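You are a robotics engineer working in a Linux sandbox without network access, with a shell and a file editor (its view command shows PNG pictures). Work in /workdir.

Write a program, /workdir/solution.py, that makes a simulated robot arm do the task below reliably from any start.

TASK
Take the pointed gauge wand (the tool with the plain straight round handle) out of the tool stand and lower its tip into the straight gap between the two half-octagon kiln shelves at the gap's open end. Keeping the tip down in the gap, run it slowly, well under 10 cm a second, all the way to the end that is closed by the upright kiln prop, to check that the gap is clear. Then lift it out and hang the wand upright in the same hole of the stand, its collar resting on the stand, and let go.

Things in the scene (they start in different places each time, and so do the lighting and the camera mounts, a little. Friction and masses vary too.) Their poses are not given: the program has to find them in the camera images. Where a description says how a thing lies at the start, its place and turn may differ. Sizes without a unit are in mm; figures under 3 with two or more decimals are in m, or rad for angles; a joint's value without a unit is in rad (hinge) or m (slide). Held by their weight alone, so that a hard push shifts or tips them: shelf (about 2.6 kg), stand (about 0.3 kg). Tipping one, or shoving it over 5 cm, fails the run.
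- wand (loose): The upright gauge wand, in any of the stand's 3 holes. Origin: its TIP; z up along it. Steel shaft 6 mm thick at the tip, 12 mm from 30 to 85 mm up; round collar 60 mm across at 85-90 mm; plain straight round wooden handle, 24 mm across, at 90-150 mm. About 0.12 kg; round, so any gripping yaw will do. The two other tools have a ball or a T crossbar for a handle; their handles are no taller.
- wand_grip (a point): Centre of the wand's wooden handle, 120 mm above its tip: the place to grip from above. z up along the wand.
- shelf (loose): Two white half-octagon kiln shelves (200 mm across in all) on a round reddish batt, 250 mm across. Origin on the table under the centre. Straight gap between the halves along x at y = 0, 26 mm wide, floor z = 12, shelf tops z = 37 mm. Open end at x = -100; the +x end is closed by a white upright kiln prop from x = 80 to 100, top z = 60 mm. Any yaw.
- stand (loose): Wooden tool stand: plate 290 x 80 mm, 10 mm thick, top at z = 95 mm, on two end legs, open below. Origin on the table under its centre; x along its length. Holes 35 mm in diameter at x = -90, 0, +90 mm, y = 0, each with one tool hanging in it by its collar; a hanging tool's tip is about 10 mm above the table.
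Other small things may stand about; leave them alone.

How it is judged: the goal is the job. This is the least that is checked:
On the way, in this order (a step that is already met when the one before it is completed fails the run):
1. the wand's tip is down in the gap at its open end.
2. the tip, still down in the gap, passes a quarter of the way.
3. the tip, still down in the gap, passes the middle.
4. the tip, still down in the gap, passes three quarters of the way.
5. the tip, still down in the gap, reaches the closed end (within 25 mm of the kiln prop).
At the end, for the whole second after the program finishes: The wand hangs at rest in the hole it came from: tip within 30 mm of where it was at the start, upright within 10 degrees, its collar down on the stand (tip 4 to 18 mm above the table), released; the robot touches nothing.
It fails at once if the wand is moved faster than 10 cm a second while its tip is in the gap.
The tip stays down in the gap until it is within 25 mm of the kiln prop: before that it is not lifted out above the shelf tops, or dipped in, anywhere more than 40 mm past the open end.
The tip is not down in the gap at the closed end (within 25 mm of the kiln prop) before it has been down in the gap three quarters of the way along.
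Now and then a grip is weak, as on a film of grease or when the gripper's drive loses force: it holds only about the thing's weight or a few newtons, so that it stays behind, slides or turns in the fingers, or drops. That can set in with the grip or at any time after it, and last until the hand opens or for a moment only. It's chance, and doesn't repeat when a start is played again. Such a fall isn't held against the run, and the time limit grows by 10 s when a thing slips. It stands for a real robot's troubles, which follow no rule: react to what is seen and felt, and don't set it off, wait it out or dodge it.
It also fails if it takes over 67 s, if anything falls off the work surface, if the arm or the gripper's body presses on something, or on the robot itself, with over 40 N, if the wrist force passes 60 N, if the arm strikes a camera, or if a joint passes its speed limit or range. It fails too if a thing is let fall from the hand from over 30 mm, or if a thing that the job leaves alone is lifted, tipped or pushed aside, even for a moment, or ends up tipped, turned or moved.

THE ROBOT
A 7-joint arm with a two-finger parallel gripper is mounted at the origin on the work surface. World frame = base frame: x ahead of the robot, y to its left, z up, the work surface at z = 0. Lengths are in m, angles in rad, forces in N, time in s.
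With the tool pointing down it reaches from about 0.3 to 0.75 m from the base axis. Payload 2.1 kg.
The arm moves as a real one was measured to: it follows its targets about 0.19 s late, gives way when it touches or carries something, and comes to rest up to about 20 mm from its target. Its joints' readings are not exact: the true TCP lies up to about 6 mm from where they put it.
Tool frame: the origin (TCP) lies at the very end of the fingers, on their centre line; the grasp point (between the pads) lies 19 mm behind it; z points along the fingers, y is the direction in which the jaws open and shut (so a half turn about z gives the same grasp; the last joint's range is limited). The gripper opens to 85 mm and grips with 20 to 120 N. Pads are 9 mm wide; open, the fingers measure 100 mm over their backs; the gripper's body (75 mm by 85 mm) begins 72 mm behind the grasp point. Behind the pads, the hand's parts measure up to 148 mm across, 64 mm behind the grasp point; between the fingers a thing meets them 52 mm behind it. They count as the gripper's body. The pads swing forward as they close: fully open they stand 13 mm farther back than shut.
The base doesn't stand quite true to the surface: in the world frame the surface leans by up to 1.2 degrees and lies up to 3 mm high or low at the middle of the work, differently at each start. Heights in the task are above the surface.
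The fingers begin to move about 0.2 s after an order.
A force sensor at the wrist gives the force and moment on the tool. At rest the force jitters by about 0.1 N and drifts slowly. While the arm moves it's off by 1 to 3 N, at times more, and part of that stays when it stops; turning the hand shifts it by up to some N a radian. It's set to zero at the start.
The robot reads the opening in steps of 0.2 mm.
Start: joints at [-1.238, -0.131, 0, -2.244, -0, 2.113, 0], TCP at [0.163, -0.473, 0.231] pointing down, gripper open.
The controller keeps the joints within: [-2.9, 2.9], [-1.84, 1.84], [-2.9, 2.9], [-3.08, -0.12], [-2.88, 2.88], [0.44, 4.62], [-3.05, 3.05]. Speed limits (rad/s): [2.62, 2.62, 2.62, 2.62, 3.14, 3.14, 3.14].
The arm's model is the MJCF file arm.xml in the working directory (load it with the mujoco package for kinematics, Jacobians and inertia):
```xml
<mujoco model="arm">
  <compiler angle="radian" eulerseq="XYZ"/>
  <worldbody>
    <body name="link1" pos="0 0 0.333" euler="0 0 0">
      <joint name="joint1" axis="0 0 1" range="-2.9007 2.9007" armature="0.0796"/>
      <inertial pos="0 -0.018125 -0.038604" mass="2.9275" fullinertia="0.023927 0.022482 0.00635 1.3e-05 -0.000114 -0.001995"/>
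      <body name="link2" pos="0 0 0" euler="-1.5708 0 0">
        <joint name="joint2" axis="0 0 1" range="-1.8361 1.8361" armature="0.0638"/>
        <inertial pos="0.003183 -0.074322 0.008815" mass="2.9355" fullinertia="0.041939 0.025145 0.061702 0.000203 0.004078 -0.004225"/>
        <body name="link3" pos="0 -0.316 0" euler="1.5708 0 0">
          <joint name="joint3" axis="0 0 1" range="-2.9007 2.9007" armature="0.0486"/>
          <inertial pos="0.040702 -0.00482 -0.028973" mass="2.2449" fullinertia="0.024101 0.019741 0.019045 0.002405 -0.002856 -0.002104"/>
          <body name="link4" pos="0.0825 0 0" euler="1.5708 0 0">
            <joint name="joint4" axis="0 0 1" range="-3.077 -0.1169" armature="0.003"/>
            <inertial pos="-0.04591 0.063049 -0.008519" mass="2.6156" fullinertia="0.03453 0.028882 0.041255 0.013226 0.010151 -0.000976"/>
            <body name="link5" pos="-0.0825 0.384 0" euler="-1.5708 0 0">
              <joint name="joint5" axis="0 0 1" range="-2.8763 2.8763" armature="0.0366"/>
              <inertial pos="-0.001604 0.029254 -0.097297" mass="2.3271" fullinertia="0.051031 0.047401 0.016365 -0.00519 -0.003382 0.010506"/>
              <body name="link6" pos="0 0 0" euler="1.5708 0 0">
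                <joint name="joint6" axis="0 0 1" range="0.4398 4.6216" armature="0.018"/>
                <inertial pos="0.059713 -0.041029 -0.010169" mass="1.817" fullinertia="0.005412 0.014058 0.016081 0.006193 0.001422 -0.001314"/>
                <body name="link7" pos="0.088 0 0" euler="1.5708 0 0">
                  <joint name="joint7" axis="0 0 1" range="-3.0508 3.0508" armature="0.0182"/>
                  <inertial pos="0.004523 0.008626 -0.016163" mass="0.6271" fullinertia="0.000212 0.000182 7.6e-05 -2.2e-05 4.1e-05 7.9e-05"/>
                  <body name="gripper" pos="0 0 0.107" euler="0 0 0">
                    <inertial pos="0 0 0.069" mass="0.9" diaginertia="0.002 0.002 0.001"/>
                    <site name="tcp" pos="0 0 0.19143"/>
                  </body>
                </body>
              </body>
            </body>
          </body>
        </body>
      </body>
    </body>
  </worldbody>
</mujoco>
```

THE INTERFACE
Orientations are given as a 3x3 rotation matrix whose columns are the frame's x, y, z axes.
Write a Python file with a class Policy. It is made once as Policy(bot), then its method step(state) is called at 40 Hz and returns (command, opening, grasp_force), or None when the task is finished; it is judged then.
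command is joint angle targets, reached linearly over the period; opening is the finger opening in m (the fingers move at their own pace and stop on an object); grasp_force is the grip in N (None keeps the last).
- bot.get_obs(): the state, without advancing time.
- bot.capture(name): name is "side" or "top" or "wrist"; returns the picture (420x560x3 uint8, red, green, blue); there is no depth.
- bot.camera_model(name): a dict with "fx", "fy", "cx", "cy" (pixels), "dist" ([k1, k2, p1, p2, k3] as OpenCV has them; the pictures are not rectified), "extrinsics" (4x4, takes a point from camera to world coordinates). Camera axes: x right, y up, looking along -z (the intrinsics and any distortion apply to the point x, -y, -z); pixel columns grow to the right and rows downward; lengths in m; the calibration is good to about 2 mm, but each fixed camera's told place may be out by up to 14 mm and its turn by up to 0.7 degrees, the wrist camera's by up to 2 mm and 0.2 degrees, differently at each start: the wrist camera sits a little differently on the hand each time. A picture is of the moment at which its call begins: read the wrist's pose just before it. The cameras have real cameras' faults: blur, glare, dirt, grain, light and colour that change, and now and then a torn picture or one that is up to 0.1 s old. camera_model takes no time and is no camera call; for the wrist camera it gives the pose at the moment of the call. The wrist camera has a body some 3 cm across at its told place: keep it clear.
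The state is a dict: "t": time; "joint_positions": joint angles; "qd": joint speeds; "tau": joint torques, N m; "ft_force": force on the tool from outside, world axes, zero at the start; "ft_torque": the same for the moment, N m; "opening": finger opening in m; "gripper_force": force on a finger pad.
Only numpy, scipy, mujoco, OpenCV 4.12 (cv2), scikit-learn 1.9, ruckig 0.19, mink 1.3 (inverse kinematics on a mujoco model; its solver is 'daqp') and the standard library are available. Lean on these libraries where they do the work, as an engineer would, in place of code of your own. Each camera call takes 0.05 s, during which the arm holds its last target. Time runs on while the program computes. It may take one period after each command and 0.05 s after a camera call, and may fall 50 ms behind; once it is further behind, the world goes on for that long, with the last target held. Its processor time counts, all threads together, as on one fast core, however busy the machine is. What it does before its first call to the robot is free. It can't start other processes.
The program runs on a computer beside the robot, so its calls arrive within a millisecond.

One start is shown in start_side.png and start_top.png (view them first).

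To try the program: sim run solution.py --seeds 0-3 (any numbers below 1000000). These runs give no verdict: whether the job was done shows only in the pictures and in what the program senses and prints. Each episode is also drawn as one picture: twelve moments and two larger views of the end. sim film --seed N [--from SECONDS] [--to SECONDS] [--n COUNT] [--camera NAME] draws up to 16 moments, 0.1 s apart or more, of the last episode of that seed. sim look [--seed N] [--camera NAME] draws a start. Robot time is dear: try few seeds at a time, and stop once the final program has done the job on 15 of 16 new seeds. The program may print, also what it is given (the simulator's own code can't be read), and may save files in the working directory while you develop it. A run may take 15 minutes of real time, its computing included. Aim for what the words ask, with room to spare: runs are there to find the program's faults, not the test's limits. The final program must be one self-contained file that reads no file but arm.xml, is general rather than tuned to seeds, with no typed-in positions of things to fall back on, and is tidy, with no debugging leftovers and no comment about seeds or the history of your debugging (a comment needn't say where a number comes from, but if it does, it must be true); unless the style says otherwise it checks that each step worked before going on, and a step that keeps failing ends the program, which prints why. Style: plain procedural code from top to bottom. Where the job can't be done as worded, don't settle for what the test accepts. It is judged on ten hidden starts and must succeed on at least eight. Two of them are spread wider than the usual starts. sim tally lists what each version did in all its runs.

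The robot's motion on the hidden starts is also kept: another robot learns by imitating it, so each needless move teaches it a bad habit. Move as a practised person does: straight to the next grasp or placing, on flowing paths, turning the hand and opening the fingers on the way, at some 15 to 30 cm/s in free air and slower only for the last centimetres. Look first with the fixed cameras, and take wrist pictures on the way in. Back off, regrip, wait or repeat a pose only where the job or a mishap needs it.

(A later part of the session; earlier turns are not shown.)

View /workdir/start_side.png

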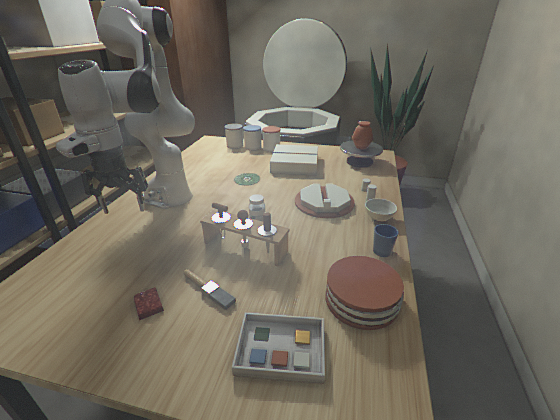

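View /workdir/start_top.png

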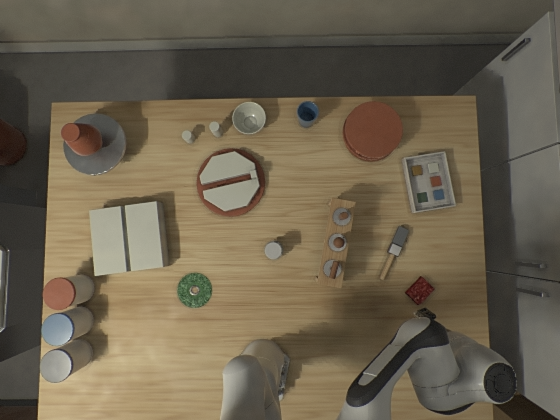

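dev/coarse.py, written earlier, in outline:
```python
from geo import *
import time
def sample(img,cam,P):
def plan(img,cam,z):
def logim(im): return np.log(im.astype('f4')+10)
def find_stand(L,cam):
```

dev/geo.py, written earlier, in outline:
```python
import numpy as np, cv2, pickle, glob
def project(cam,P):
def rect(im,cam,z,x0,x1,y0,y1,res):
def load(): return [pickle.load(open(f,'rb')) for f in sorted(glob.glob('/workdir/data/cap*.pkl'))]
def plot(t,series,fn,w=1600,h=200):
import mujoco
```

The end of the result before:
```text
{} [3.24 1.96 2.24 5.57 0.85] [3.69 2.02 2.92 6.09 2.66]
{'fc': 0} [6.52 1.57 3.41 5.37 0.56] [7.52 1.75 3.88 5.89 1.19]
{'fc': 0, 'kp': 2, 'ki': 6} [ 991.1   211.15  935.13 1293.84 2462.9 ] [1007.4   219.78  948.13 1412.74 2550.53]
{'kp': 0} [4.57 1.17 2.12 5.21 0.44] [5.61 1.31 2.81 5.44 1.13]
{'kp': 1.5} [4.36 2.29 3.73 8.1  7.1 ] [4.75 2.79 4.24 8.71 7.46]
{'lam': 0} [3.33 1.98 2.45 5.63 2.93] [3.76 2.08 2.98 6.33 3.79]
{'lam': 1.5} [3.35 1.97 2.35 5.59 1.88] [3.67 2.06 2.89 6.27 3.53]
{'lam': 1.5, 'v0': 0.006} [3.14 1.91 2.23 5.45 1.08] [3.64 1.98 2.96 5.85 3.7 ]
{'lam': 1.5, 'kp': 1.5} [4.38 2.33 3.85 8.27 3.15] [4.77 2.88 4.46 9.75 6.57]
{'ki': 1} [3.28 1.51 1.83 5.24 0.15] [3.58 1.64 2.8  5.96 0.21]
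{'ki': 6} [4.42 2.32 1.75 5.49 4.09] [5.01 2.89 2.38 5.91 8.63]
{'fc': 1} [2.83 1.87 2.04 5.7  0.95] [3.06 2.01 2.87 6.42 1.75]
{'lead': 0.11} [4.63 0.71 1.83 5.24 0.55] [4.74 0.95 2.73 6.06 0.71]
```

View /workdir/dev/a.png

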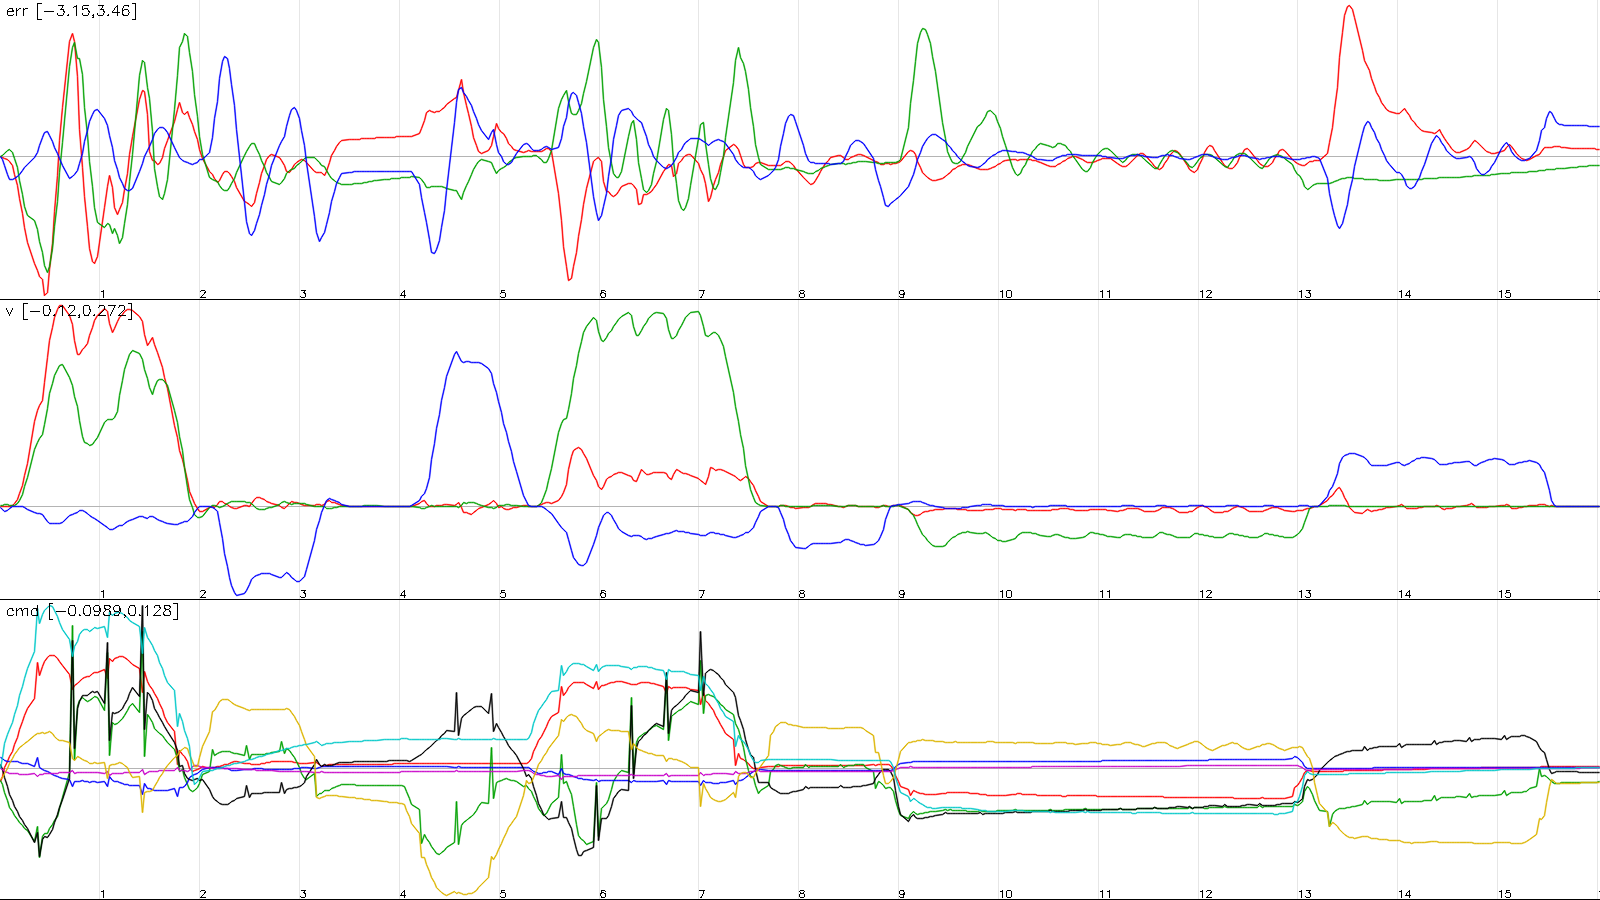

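```bash
cd /workdir; python - <<'E'
import sys;sys.path.insert(0,'dev')
from coarse import *
rows=[]
for f,i in [('ex000',14),('ex001',14)]:
    log,pics,info=pickle.load(open(f'data/{f}.pkl','rb'));x,y=info[:2]
    rows.append(np.hstack([rect(pics[i][2],pics[i][1],z,x-.15,x+.14999,y-.07499,y+.075,.0004)[...,::-1] for z in (.1,.145)]))
# side views rectified on the stand's vertical plane
D=load();ims=[]
for k in (0,9,10,11,5,15):
    d=D[k];(_,x,y,a),_=find_stand(logim(np.mean(d['top'],0)),d['top_m'])
    U,Z=np.meshgrid(np.arange(750)*.0004-.15,.2-np.arange(350)*.0004)
    uv=project(d['side_m'],np.stack([x+U*np.cos(a),y+U*np.sin(a),Z],-1)).astype('f4')
    ims.append(cv2.remap(np.mean(d['side'],0).astype('u1'),uv[...,0],uv[...,1],cv2.INTER_CUBIC)[...,::-1])
rows+=[np.hstack(ims[i:i+2]) for i in (0,2,4)]
cv2.imwrite('dev/a.png',np.vstack(rows))
E
```

View /workdir/dev/a.png

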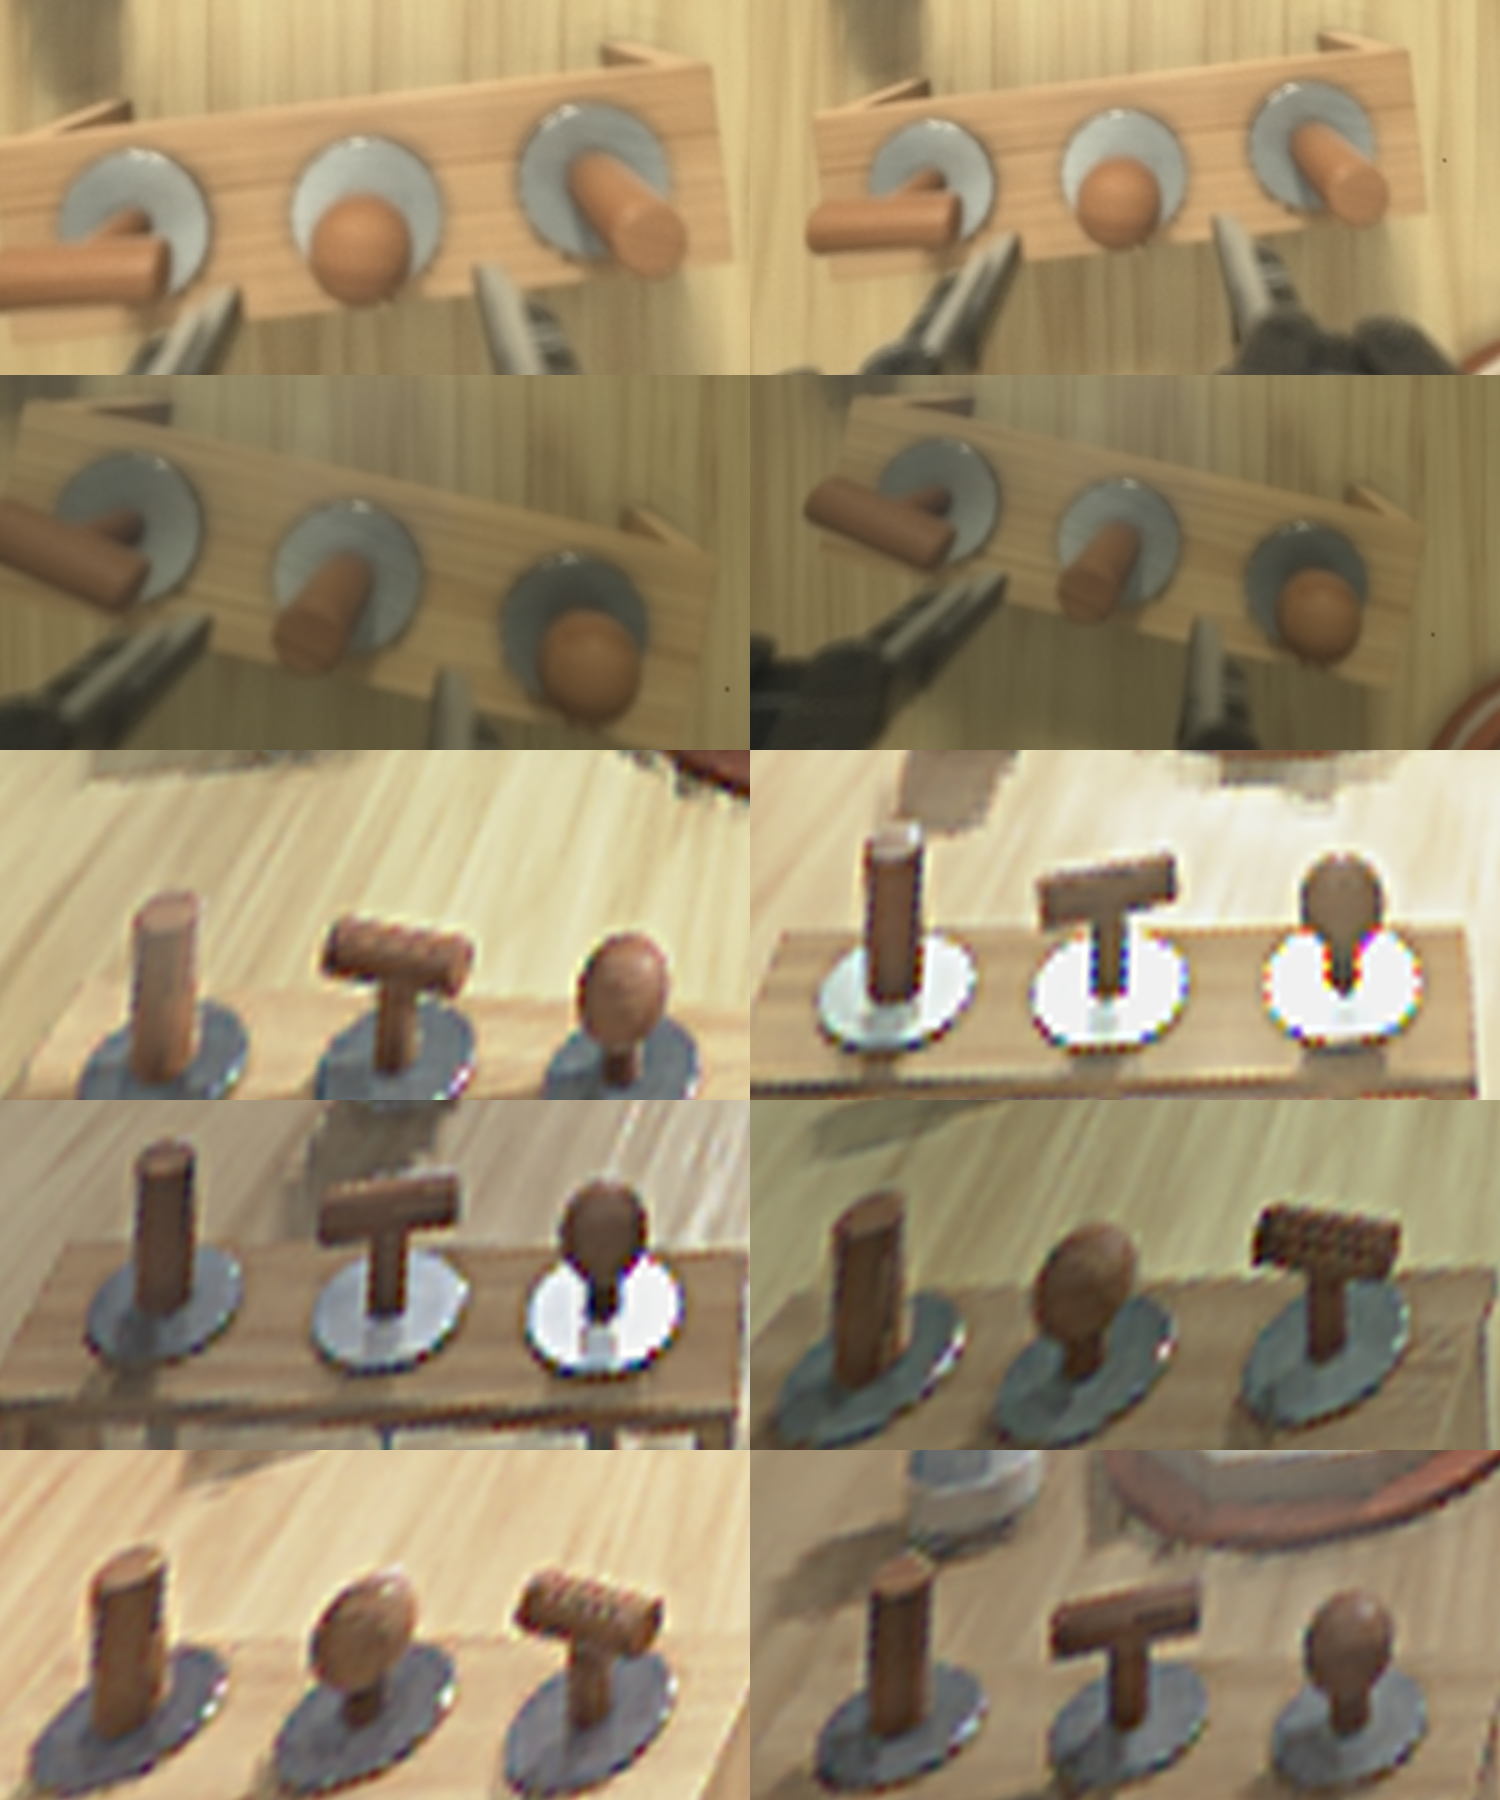

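```bash
cd /workdir; cat > dev/p1_head.py <<'E'
"""Take the gauge wand from its stand, run its tip along the gap between the kiln shelves, hang it up again.

The fixed cameras find the stand, the wand and the shelf roughly. Wrist pictures, taken on the way, refine
them and watch the wand in the fingers. Lengths are in m, angles in rad, poses are 4x4 matrices.
The job itself is do_job(), at the end of the file; each `yield` in it is one control period.
"""
from itertools import permutations
from types import SimpleNamespace

import cv2
import mink
import mujoco
import numpy as np
import ruckig
from scipy.spatial.transform import Rotation

cv2.setNumThreads(1)

# The things. Heights are above the table, except those on the wand, which are above its tip.
HOLES = (-0.09, 0.0, 0.09)
PLATE_TOP, HANGING_TIP = 0.095, 0.010
COLLAR_RADIUS, COLLAR_BOTTOM, COLLAR_TOP = 0.030, 0.085, 0.090
HANDLE_RADIUS, HANDLE_GRIP, HANDLE_TOP = 0.012, 0.120, 0.150
BATT_RADIUS, SHELF_RADIUS, HALF_GAP = 0.125, 0.100, 0.013
GAP_FLOOR, SHELF_TOP, PROP_FACE, PROP_TOP = 0.012, 0.037, 0.080, 0.060

UP = np.array([0.0, 0.0, 1.0])


class Stop(Exception):
    """The job cannot go on; the message says why."""


# ---------------------------------------------------------------- geometry

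def make_pose(position, turn=(0, 0, 0)):
    pose = np.eye(4)
    pose[:3, :3] = Rotation.from_rotvec(turn).as_matrix()
    pose[:3, 3] = position
    return pose


def place(pose, points):
    return np.asarray(points) @ pose[:3, :3].T + pose[:3, 3]


def yaw_of(pose):
    return np.arctan2(pose[1, 0], pose[0, 0])


def unit(vectors):
    return vectors / (np.linalg.norm(vectors, axis=-1, keepdims=True) + 1e-12)


def circle(count):
    """Level unit vectors, evenly spread."""
    angles = (np.arange(count) + 0.5) * 2 * np.pi / count
    return np.c_[np.cos(angles), np.sin(angles), np.zeros(count)]


def project(camera, points):
    """Pixels at which the camera sees the points."""
    pose = camera["extrinsics"]
    local = (points - pose[:3, 3]) @ pose[:3, :3]
    depth = np.maximum(-local[..., 2], 1e-3)
    x, y = local[..., 0] / depth, -local[..., 1] / depth
    k1, k2, p1, p2, k3 = camera["dist"]
    r2 = x * x + y * y
    radial = 1 + r2 * (k1 + r2 * (k2 + r2 * k3))
    u = x * radial + 2 * p1 * x * y + p2 * (r2 + 2 * x * x)
    v = y * radial + 2 * p2 * x * y + p1 * (r2 + 2 * y * y)
    return np.stack([camera["fx"] * u + camera["cx"], camera["fy"] * v + camera["cy"]], -1)


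def sample(image, pixels):
    """Image values at a 2-D array of pixels."""
    return cv2.remap(image, pixels.astype(np.float32), None, cv2.INTER_LINEAR, borderMode=cv2.BORDER_REPLICATE)


def make_view(picture, camera, hand=None, opening=0.0):
    """A picture with its camera and two colour ratios that shadows hardly change."""
    logs = np.log(cv2.GaussianBlur(picture.astype(np.float32), (0, 0), 0.7) + 10)
    return SimpleNamespace(camera=camera, eye=camera["extrinsics"][:3, 3], logs=logs, hand=hand, opening=opening,
                           warmth=logs[..., 0] - logs[..., 2], redness=logs[..., 0] - logs[..., 1])


E
cat > dev/p2_vis.py <<'E'
# ---------------------------------------------------------------- rough search in the top picture

CELL = 0.004
GRID = np.stack(np.meshgrid(np.arange(0.15, 0.9, CELL), np.arange(-0.65, 0.65, CELL), indexing="ij"), -1)


def plan(view, image, height):
    """The image redrawn on the level grid over the arm's reach."""
    return sample(image, project(view.camera, np.dstack([GRID, np.full(GRID.shape[:2], height)])))


def ring_mean(image, inner, outer):
    steps = np.arange(-int(outer / CELL), int(outer / CELL) + 1) * CELL
    radius = np.hypot(*np.meshgrid(steps, steps))
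    ring = ((radius >= inner) & (radius <= outer)).astype(np.float32)
    return cv2.filter2D(image, -1, ring / ring.sum())


def search_stand(view):
    """Pose of the best row of three grey collars on wood, and its contrast."""
    warmth = plan(view, view.warmth, PLATE_TOP)
    collar = ring_mean(warmth, 0.019, 0.029)
    response = np.minimum(ring_mean(warmth, 0.032, 0.041) - collar, 2 * (ring_mean(warmth, 0, 0.01) - collar) + 0.05)
    found = []
    for yaw in np.radians(np.arange(-90, 90, 2)):
        di, dj = HOLES[2] / CELL * np.cos(yaw), HOLES[2] / CELL * np.sin(yaw)
        a, b = (cv2.warpAffine(response, np.array([[1, 0, s * dj], [0, 1, s * di]]), response.shape[::-1])
                for s in (-1, 1))
        score = np.minimum(np.minimum(a, b), response) + (a + b + response) / 6
        cell = np.unravel_index(score.argmax(), score.shape)
        found.append((score[cell], *GRID[cell], yaw))
    contrast, x, y, yaw = max(found)
    return make_pose([x, y, 0], yaw * UP), contrast


def shelf_pattern():
    """Points on the level of the shelf tops, and whether the red batt shows there."""
    steps = np.arange(-0.12, 0.121, 0.005)
    x, y = (a.ravel() for a in np.meshgrid(steps, steps))
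    octagon = np.maximum(np.maximum(abs(x), abs(y)), (abs(x) + abs(y)) / np.sqrt(2)) < SHELF_RADIUS
    red = ~octagon | ((abs(y) < HALF_GAP) & (x < PROP_FACE))
    inside = np.hypot(x, y) < BATT_RADIUS - 0.008
    return np.c_[x, y, np.full(len(x), SHELF_TOP)][inside], red[inside].astype(np.float32)


def search_shelf(view):
    """Pose of the best white, split octagon on a red disc, and its correlation with the pattern."""
    redness = plan(view, view.redness, SHELF_TOP)
    rim = ring_mean(redness, 0.106, 0.122)
    response = np.minimum(rim - ring_mean(redness, 0, 0.09), 2 * (rim - ring_mean(redness, 0.132, 0.15)))
    points, red = shelf_pattern()
    red = unit(red - red.mean())
    yaws = np.radians(np.arange(0, 360, 4))
    turned = points @ Rotation.from_rotvec(-yaws[:, None] * UP).as_matrix()
    found = []
    for _ in range(4):
        i, j = np.unravel_index(response.argmax(), response.shape)
        cv2.circle(response, (int(j), int(i)), 12, -1, -1)
        seen = sample(redness, ((turned[..., :2] + GRID[i, j] - GRID[0, 0]) / CELL)[..., ::-1])
        scores = unit(seen - seen.mean(1, keepdims=True)) @ red
        found.append((scores.max(), *GRID[i, j], yaws[scores.argmax()]))
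    match, x, y, yaw = max(found)
    return make_pose([x, y, 0], yaw * UP), match


def open_end_evidence(view, shelf):
    """How much redder the shelf's -x end is than its +x end, where the white prop should stand."""
    patch = np.array([[x, y, 0] for x in (0.086, 0.09, 0.094) for y in (-0.006, 0, 0.006)])
    ends = [place(shelf, patch * [side, 1, 1] + (PROP_TOP - 0.01) * UP) for side in (-1, 1)]
    if not all(in_sight(view, end).all() for end in ends):
        return 0.0
    near, far = sample(view.redness, project(view.camera, np.array(ends))).mean(1)
    return near - far


# ---------------------------------------------------------------- fitting outlines to pictures
# An outline has one row per point, in the thing's frame: the point, the edge's direction there,
# and the direction across the edge in which the colour ratio rises.

def rim_outline(points, outward, bottom, top, eye, rising=1):
    """Silhouette of an upright wall: its foot where it faces the eye, its top edge elsewhere."""
    facing = np.sum((eye - points) * outward, 1) > 0
    points = points + np.where(facing, bottom, top)[:, None] * UP
    return np.stack([points, np.cross(UP, outward), rising * outward], 1)


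def distance_from_sight_line(points, eye, spot):
    """How near the lines from the eye to the points pass the spot."""
    return np.linalg.norm(np.cross(unit(points - eye), spot - eye), axis=1)


def collar_outline(eye, x=0.0, count=36):
    """The collar of a tool hanging at x in the stand, without the part behind its handle."""
    outward = circle(count)
    outline = rim_outline(COLLAR_RADIUS * outward + [x, 0, 0], outward, PLATE_TOP, HANGING_TIP + COLLAR_TOP, eye)
    clear = [distance_from_sight_line(outline[:, 0], eye, np.array([x, 0, z])) > 0.017 for z in (0.12, 0.135, 0.152)]
    return outline[np.all(clear, 0)]


def stand_outline(eye):
    return np.concatenate([collar_outline(eye, x) for x in HOLES])


def shelf_outline(eye):
    """The batt's rim, the octagon's sides and the gap's walls."""
    parts = [rim_outline(BATT_RADIUS * circle(40), circle(40), 0, GAP_FLOOR, eye, rising=-1)]
    for angle in np.radians([45, 90, 135, 225, 270, 315]):
        outward = np.array([np.cos(angle), np.sin(angle), 0])
        points = SHELF_RADIUS * outward + np.linspace(-0.034, 0.034, 10)[:, None] * np.cross(UP, outward)
        parts.append(rim_outline(points, np.tile(outward, (10, 1)), GAP_FLOOR, SHELF_TOP, eye))
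    for side in (-1, 1):
        points = np.array([[x, side * HALF_GAP, 0] for x in np.linspace(-0.094, 0.06, 20)])
        parts.append(rim_outline(points, np.tile([0, -side, 0], (20, 1)), GAP_FLOOR, SHELF_TOP, eye))
    return np.concatenate(parts)


def in_sight(view, points):
    """Which points lie in the picture and are hidden neither by the hand nor by a wand in it."""
    pixels = project(view.camera, points)
    seen = np.all((pixels > 6) & (pixels < np.array(view.warmth.shape[::-1]) - 7), 1)
    if view.hand is None:
        return seen
    to_hand = np.linalg.inv(view.hand)
    eye, points = place(to_hand, view.eye), place(to_hand, points)
    share = (-0.007 - eye[0]) / np.maximum(points[:, 0] - eye[0], 1e-6)
    _, y, z = (eye + share[:, None] * (points - eye)).T      # where the sight lines cross the fingers' front
    between = (abs(y) < view.opening / 2 - 0.008) & (z > -0.045)
    seen &= (share > 1) | (z > 0.008) | between | (abs(y) > view.opening / 2 + 0.015 - 1.2 * z)
    if view.opening < 0.03:
        seen &= distance_from_sight_line(points, eye, np.array([0, 0, 0.013])) > COLLAR_RADIUS + 0.005
    return seen


def edge_pixels(view, pose, outline):
    """The outline's pixels, and its unit normals in the picture, pointing the way the colour ratio rises."""
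    points = place(pose, outline[:, 0])
    pixels = project(view.camera, points)
    along, across = (project(view.camera, points + 0.001 * outline[:, k] @ pose[:3, :3].T) - pixels for k in (1, 2))
    normals = unit(along[:, ::-1] * [1, -1])
    return pixels, normals * np.sign(np.sum(normals * across, 1))[:, None]


def best_shift(image, pixels, normals, reach):
    """The shift in pixels, up to `reach`, that lays the outline on the most edge."""
    steps = np.arange(-reach, reach + 1, 2)
    shifts = np.stack(np.meshgrid(steps, steps), -1).reshape(-1, 1, 2)
    rise = sample(image, pixels + shifts + 1.5 * normals) - sample(image, pixels + shifts - 1.5 * normals)
    return shifts[np.tanh(rise / 0.15).sum(1).argmax(), 0]


def find_edges(image, pixels, normals, reach):
    """Distance along each normal to the steepest rise nearby, and that rise per pixel."""
    steps = np.arange(-reach - 1, reach + 1.1, 0.5)
    profile = sample(image, pixels[:, None] + steps[:, None] * normals[:, None])
    rise = profile[:, 2:] - profile[:, :-2]
    if rise.ndim == 3:
        rise = np.linalg.norm(rise, axis=2)
    peak = rise[:, 1:-1].argmax(1) + 1
    before, top, after = (rise[np.arange(len(rise)), peak + k] for k in (-1, 0, 1))
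    offset = steps[peak + 1] + 0.25 * (after - before) / np.maximum(2 * top - before - after, 1e-6)
    return np.clip(offset, -reach, reach), np.where((top >= before) & (top >= after), top, 0)


def nudge(pose, change):
    """The pose shifted by change[:3] and turned about its own origin by change[3:]."""
    return make_pose(pose[:3, 3] + change[:3], change[3:]) @ make_pose(-pose[:3, 3]) @ pose


def fit_outline(view, image, outline_from, guess, spread, reach):
    """Move the guessed pose until its outline lies on the image's edges.

    spread: how far the guess may be out (x, y, z, three turns); reach: the same in pixels.
    Returns the pose and the share of the whole outline that was found on an edge.
    """
    whole = outline_from(place(np.linalg.inv(guess), view.eye))
    pose, change, spread = guess, np.zeros(6), np.asarray(spread)
    for stage, window in enumerate((0, 4, 3, 2, 2)):
        outline = whole[in_sight(view, place(pose, whole[:, 0]))]
        if len(outline) < 12:
            return guess, 0.0
        pixels, normals = edge_pixels(view, pose, outline)
        if stage == 0:
            offsets, weights = normals @ best_shift(image, pixels, normals, reach), np.full(len(pixels), 0.1)
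        else:
            offsets, rise = find_edges(image, pixels, normals, window)
            weights = np.clip(rise / (np.percentile(rise, 70) + 1e-6), 0, 1) * (rise > 0.012)
        slopes = np.stack([np.sum((project(view.camera, place(nudge(pose, 1e-4 * axis), outline[:, 0])) - pixels)
                                  * normals, 1) / 1e-4 for axis in np.eye(6)], 1)
        step = np.zeros(6)
        for scale in (50, 1.5, 0.8) if stage < 2 else (1.0, 0.6):
            trust = weights / (1 + ((offsets - slopes @ step) / scale) ** 2)
            step = np.linalg.solve(slopes.T @ (trust[:, None] * slopes) + np.diag(spread ** -2.0),
                                   slopes.T @ (trust * offsets) - change / spread ** 2)
        change += step
        pose = nudge(guess, change)
    return pose, np.sum((abs(offsets - slopes @ step) < 1) & (weights > 0.3)) / len(whole)


# ---------------------------------------------------------------- telling the wand from the other tools

def rod(radius, bottom, top):
    return np.concatenate([radius * circle(12) + z * UP for z in (bottom, top)])


def handle_shapes():
    """Each handle as convex parts above its hole: the wand's, the ball, and the T in several turns."""
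    base = HANGING_TIP + COLLAR_TOP
    ball = np.concatenate([0.018 * (np.cos(a) * circle(12) + np.sin(a) * UP) for a in np.linspace(-1.4, 1.4, 7)])
    bar = rod(0.010, -0.029, 0.029)[:, ::-1]
    shapes = [[rod(HANDLE_RADIUS, base, HANGING_TIP + HANDLE_TOP)], [rod(0.007, base, 0.13), ball + 0.137 * UP]]
    for yaw in np.radians(np.arange(0, 180, 15)):
        shapes.append([rod(0.008, base, 0.148), place(make_pose(0.148 * UP, yaw * UP), bar)])
    return shapes


def handle_misfits(view, stand):
    """For each hole (rows): how badly the wand, the ball and the T (columns) explain the colours there."""
    size, shapes = 48, handle_shapes()
    plate = np.array([[x, y, PLATE_TOP] for x in (-0.145, 0.145) for y in (-0.04, 0.04)])
    misfits = []
    for x in HOLES:
        hole = stand @ make_pose([x, 0, 0])
        region = project(view.camera, place(hole, np.concatenate([part for shape in shapes for part in shape])))
        corner, scale = region.min(0) - 2, (np.ptp(region, axis=0).max() + 4) / size

        def paint(labels, pixels, value):
            hull = cv2.convexHull(np.round((pixels - corner) / scale * 16).astype(np.int32))
            return cv2.fillConvexPoly(labels, hull, value, shift=4)

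        pixels = corner + scale * np.stack(np.meshgrid(np.arange(size), np.arange(size)), -1)
        window = cv2.dilate(paint(np.zeros((size, size), np.uint8), region, 1), np.ones((5, 5))) > 0
        colours = np.stack([sample(image, pixels)[window] for image in
                            (0.4 * view.logs[..., 1], view.warmth, 2 * view.redness)], 1)
        behind = paint(np.zeros((size, size), np.uint8), project(view.camera, place(stand, plate)), 1)
        paint(behind, project(view.camera, place(hole, rod(COLLAR_RADIUS, PLATE_TOP, HANGING_TIP + COLLAR_TOP))), 2)
        errors = []
        for shape in shapes:
            labels = behind.copy()
            for part in shape:
                paint(labels, project(view.camera, place(hole, part)), 3)
            member = np.eye(4)[labels[window]]
            means = member.T @ colours / (member.sum(0)[:, None] + 1e-6)
            errors.append(np.log(np.mean((colours - member @ means) ** 2)))
        misfits.append([errors[0], errors[1], min(errors[2:])])
    return np.array(misfits)


def pick_wand(misfits):
    """The wand's hole, given that each tool occurs once, and its lead over the next best hole."""
    costs = [min(misfits[order, range(3)].sum() for order in permutations(range(3)) if order[0] == hole)
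             for hole in range(3)]
    return int(np.argmin(costs)), np.diff(np.sort(costs))[0]


E
cat dev/p1_head.py dev/p2_vis.py > dev/v.py; cat > dev/tv.py <<'E'
from geo import load,pickle,glob
from v import *
import time
np.set_printoptions(precision=3,suppress=True,linewidth=170)
def draw(im,view,pose,fn,size=300):
    o=fn(place(np.linalg.inv(pose),view.eye));P=place(pose,o[:,0]);px=project(view.camera,P);ok=in_sight(view,P);c=(px.max(0)+px.min(0))/2;s=size/(np.ptp(px,axis=0).max()*1.25)
    M=np.array([[s,0,size/2-s*c[0]],[0,s,size/2-s*c[1]]]);out=cv2.warpAffine(im[...,::-1].astype('u1'),M,(size,size),flags=cv2.INTER_CUBIC)
    for p,k in zip(px,ok): cv2.circle(out,tuple(((p*s+M[:,2])*16).astype(int)),14,(0,255,0) if k else (0,0,255),-1,cv2.LINE_AA,4)
    return out
def grid(ims,n,fn):
    ims=ims+[0*ims[0]]*(-len(ims)%n);cv2.imwrite(fn,np.vstack([np.hstack(ims[i:i+n]) for i in range(0,len(ims),n)]))
if __name__=='__main__':
  A=[];B=[]
  for k,d in enumerate(load()):
    t=time.process_time()
    top=make_view(d['top'][0],d['top_m']);side=make_view(d['side'][0],d['side_m'])
    st,c=search_stand(top);sh,m=search_shelf(top);t1=time.process_time()-t
    F=[.02,.02,1e-4,1e-4,1e-4,.1]
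    st,q1=fit_outline(top,top.warmth,stand_outline,st,F,2);sh,q2=fit_outline(top,top.redness,shelf_outline,sh,F,2)
    ss,q3=fit_outline(side,side.warmth,stand_outline,st,[.02,.02,.02,.01,.01,.02],14)
    m1,m2=handle_misfits(top,st),handle_misfits(side,ss)
    print(k,np.array([c,m,q1,q2,q3,open_end_evidence(top,sh)]),[(a,round(float(b),2)) for a,b in map(pick_wand,(m1,m2,m1+m2))],(ss-st)[:3,3],round(t1,2),round(time.process_time()-t,2))
    A.append(draw(d['top'][0],top,sh,shelf_outline));B.append(draw(d['side'][0],side,ss,stand_outline))
  grid(A,6,'dev/a.png');grid(B,6,'dev/b.png')
E
OMP_NUM_THREADS=1 python dev/tv.py
```

View /workdir/dev/a.png

View /workdir/dev/b.png

```text
0 [0.274 0.91  0.86  0.979 0.895 0.308] [(0, 0.41), (0, 0.82), (0, 1.36)] [ 0.007 -0.008 -0.018] 0.27 0.38
1 [0.287 0.82  0.917 0.814 0.897 0.294] [(2, 0.38), (1, 0.19), (2, 0.31)] [-0.01  -0.009  0.009] 0.25 0.34
2 [0.201 0.908 0.543 0.971 1.    0.342] [(1, 0.68), (1, 0.22), (1, 0.84)] [-0.    -0.003  0.006] 0.28 0.42
3 [0.246 0.9   0.883 1.    0.862 0.301] [(0, 0.52), (0, 0.34), (0, 1.03)] [ 0.003  0.025 -0.017] 0.28 0.43
4 [0.308 0.873 0.942 0.936 0.953 0.339] [(1, 0.3), (1, 0.27), (1, 0.79)] [ 0.005 -0.008  0.005] 0.24 0.34
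5 [0.291 0.846 0.99  1.    0.849 0.193] [(0, 0.38), (0, 0.3), (0, 1.01)] [-0.005  0.003 -0.005] 0.3 0.45
6 [0.272 0.891 0.833 0.993 0.931 0.355] [(1, 0.45), (1, 0.15), (1, 0.61)] [ 0.005  0.026 -0.004] 0.3 0.43
7 [0.359 0.922 0.926 0.886 0.989 0.357] [(2, 0.32), (2, 0.06), (2, 0.47)] [-0.022 -0.003 -0.001] 0.35 0.49
8 [0.355 0.893 0.963 1.    0.724 0.225] [(0, 0.65), (2, 0.0), (0, 0.69)] [ 0.    -0.013  0.006] 0.36 0.44
9 [0.316 0.924 0.854 1.    0.93  0.332] [(0, 0.51), (0, 0.17), (0, 0.96)] [-0.007  0.008  0.001] 0.33 0.5
10 [0.35  0.909 0.88  1.    1.    0.329] [(0, 0.46), (0, 0.29), (0, 0.97)] [-0.002  0.015  0.008] 0.3 0.46
11 [0.327 0.865 0.888 1.    0.86  0.266] [(0, 0.53), (0, 0.52), (0, 1.29)] [-0.014  0.009 -0.005] 0.31 0.42
12 [0.222 0.896 0.917 1.    0.886 0.275] [(2, 0.62), (2, 0.17), (2, 1.13)] [ 0.01   0.015 -0.004] 0.33 0.47
13 [0.292 0.836 0.99  0.964 0.953 0.091] [(1, 0.38), (1, 0.41), (1, 0.84)] [-0.019 -0.003  0.004] 0.32 0.44
14 [0.324 0.874 0.971 0.993 0.954 0.195] [(0, 0.57), (0, 0.11), (0, 1.04)] [-0.005 -0.008 -0.013] 0.29 0.43
15 [0.257 0.936 0.905 1.    0.989 0.335] [(0, 0.64), (0, 0.19), (0, 0.95)] [-0.005  0.011 -0.015] 0.27 0.42
16 [ 0.32   0.817  0.845  0.957  0.747 -0.173] [(0, 0.47), (0, 0.42), (0, 1.09)] [0.01  0.004 0.004] 0.29 0.43
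17 [0.296 0.917 0.802 1.    0.828 0.279] [(2, 0.36), (2, 0.09), (2, 0.6)] [ 0.003 -0.007 -0.004] 0.33 0.47
18 [0.333 0.943 0.913 0.979 0.897 0.41 ] [(0, 0.68), (0, 0.1), (0, 1.12)] [-0.006  0.004  0.012] 0.32 0.4
19 [0.267 0.885 0.903 1.    0.977 0.34 ] [(2, 0.35), (2, 0.31), (2, 0.99)] [-0.007 -0.012 -0.003] 0.35 0.51
20 [0.325 0.921 0.913 0.957 0.816 0.329] [(2, 0.24), (2, 0.24), (2, 0.46)] [ 0.002  0.007 -0.003] 0.2 0.29
21 [0.313 0.937 0.903 0.993 0.816 0.38 ] [(2, 0.68), (2, 0.02), (2, 0.86)] [-0.02  -0.004 -0.01 ] 0.2 0.28
22 [0.331 0.897 0.962 0.964 0.977 0.294] [(2, 0.37), (2, 0.14), (2, 0.89)] [-0.001  0.002  0.013] 0.21 0.3
23 [0.277 0.905 0.933 1.    0.884 0.34 ] [(2, 0.25), (1, 0.05), (2, 0.25)] [-0.012  0.005  0.005] 0.26 0.34
```

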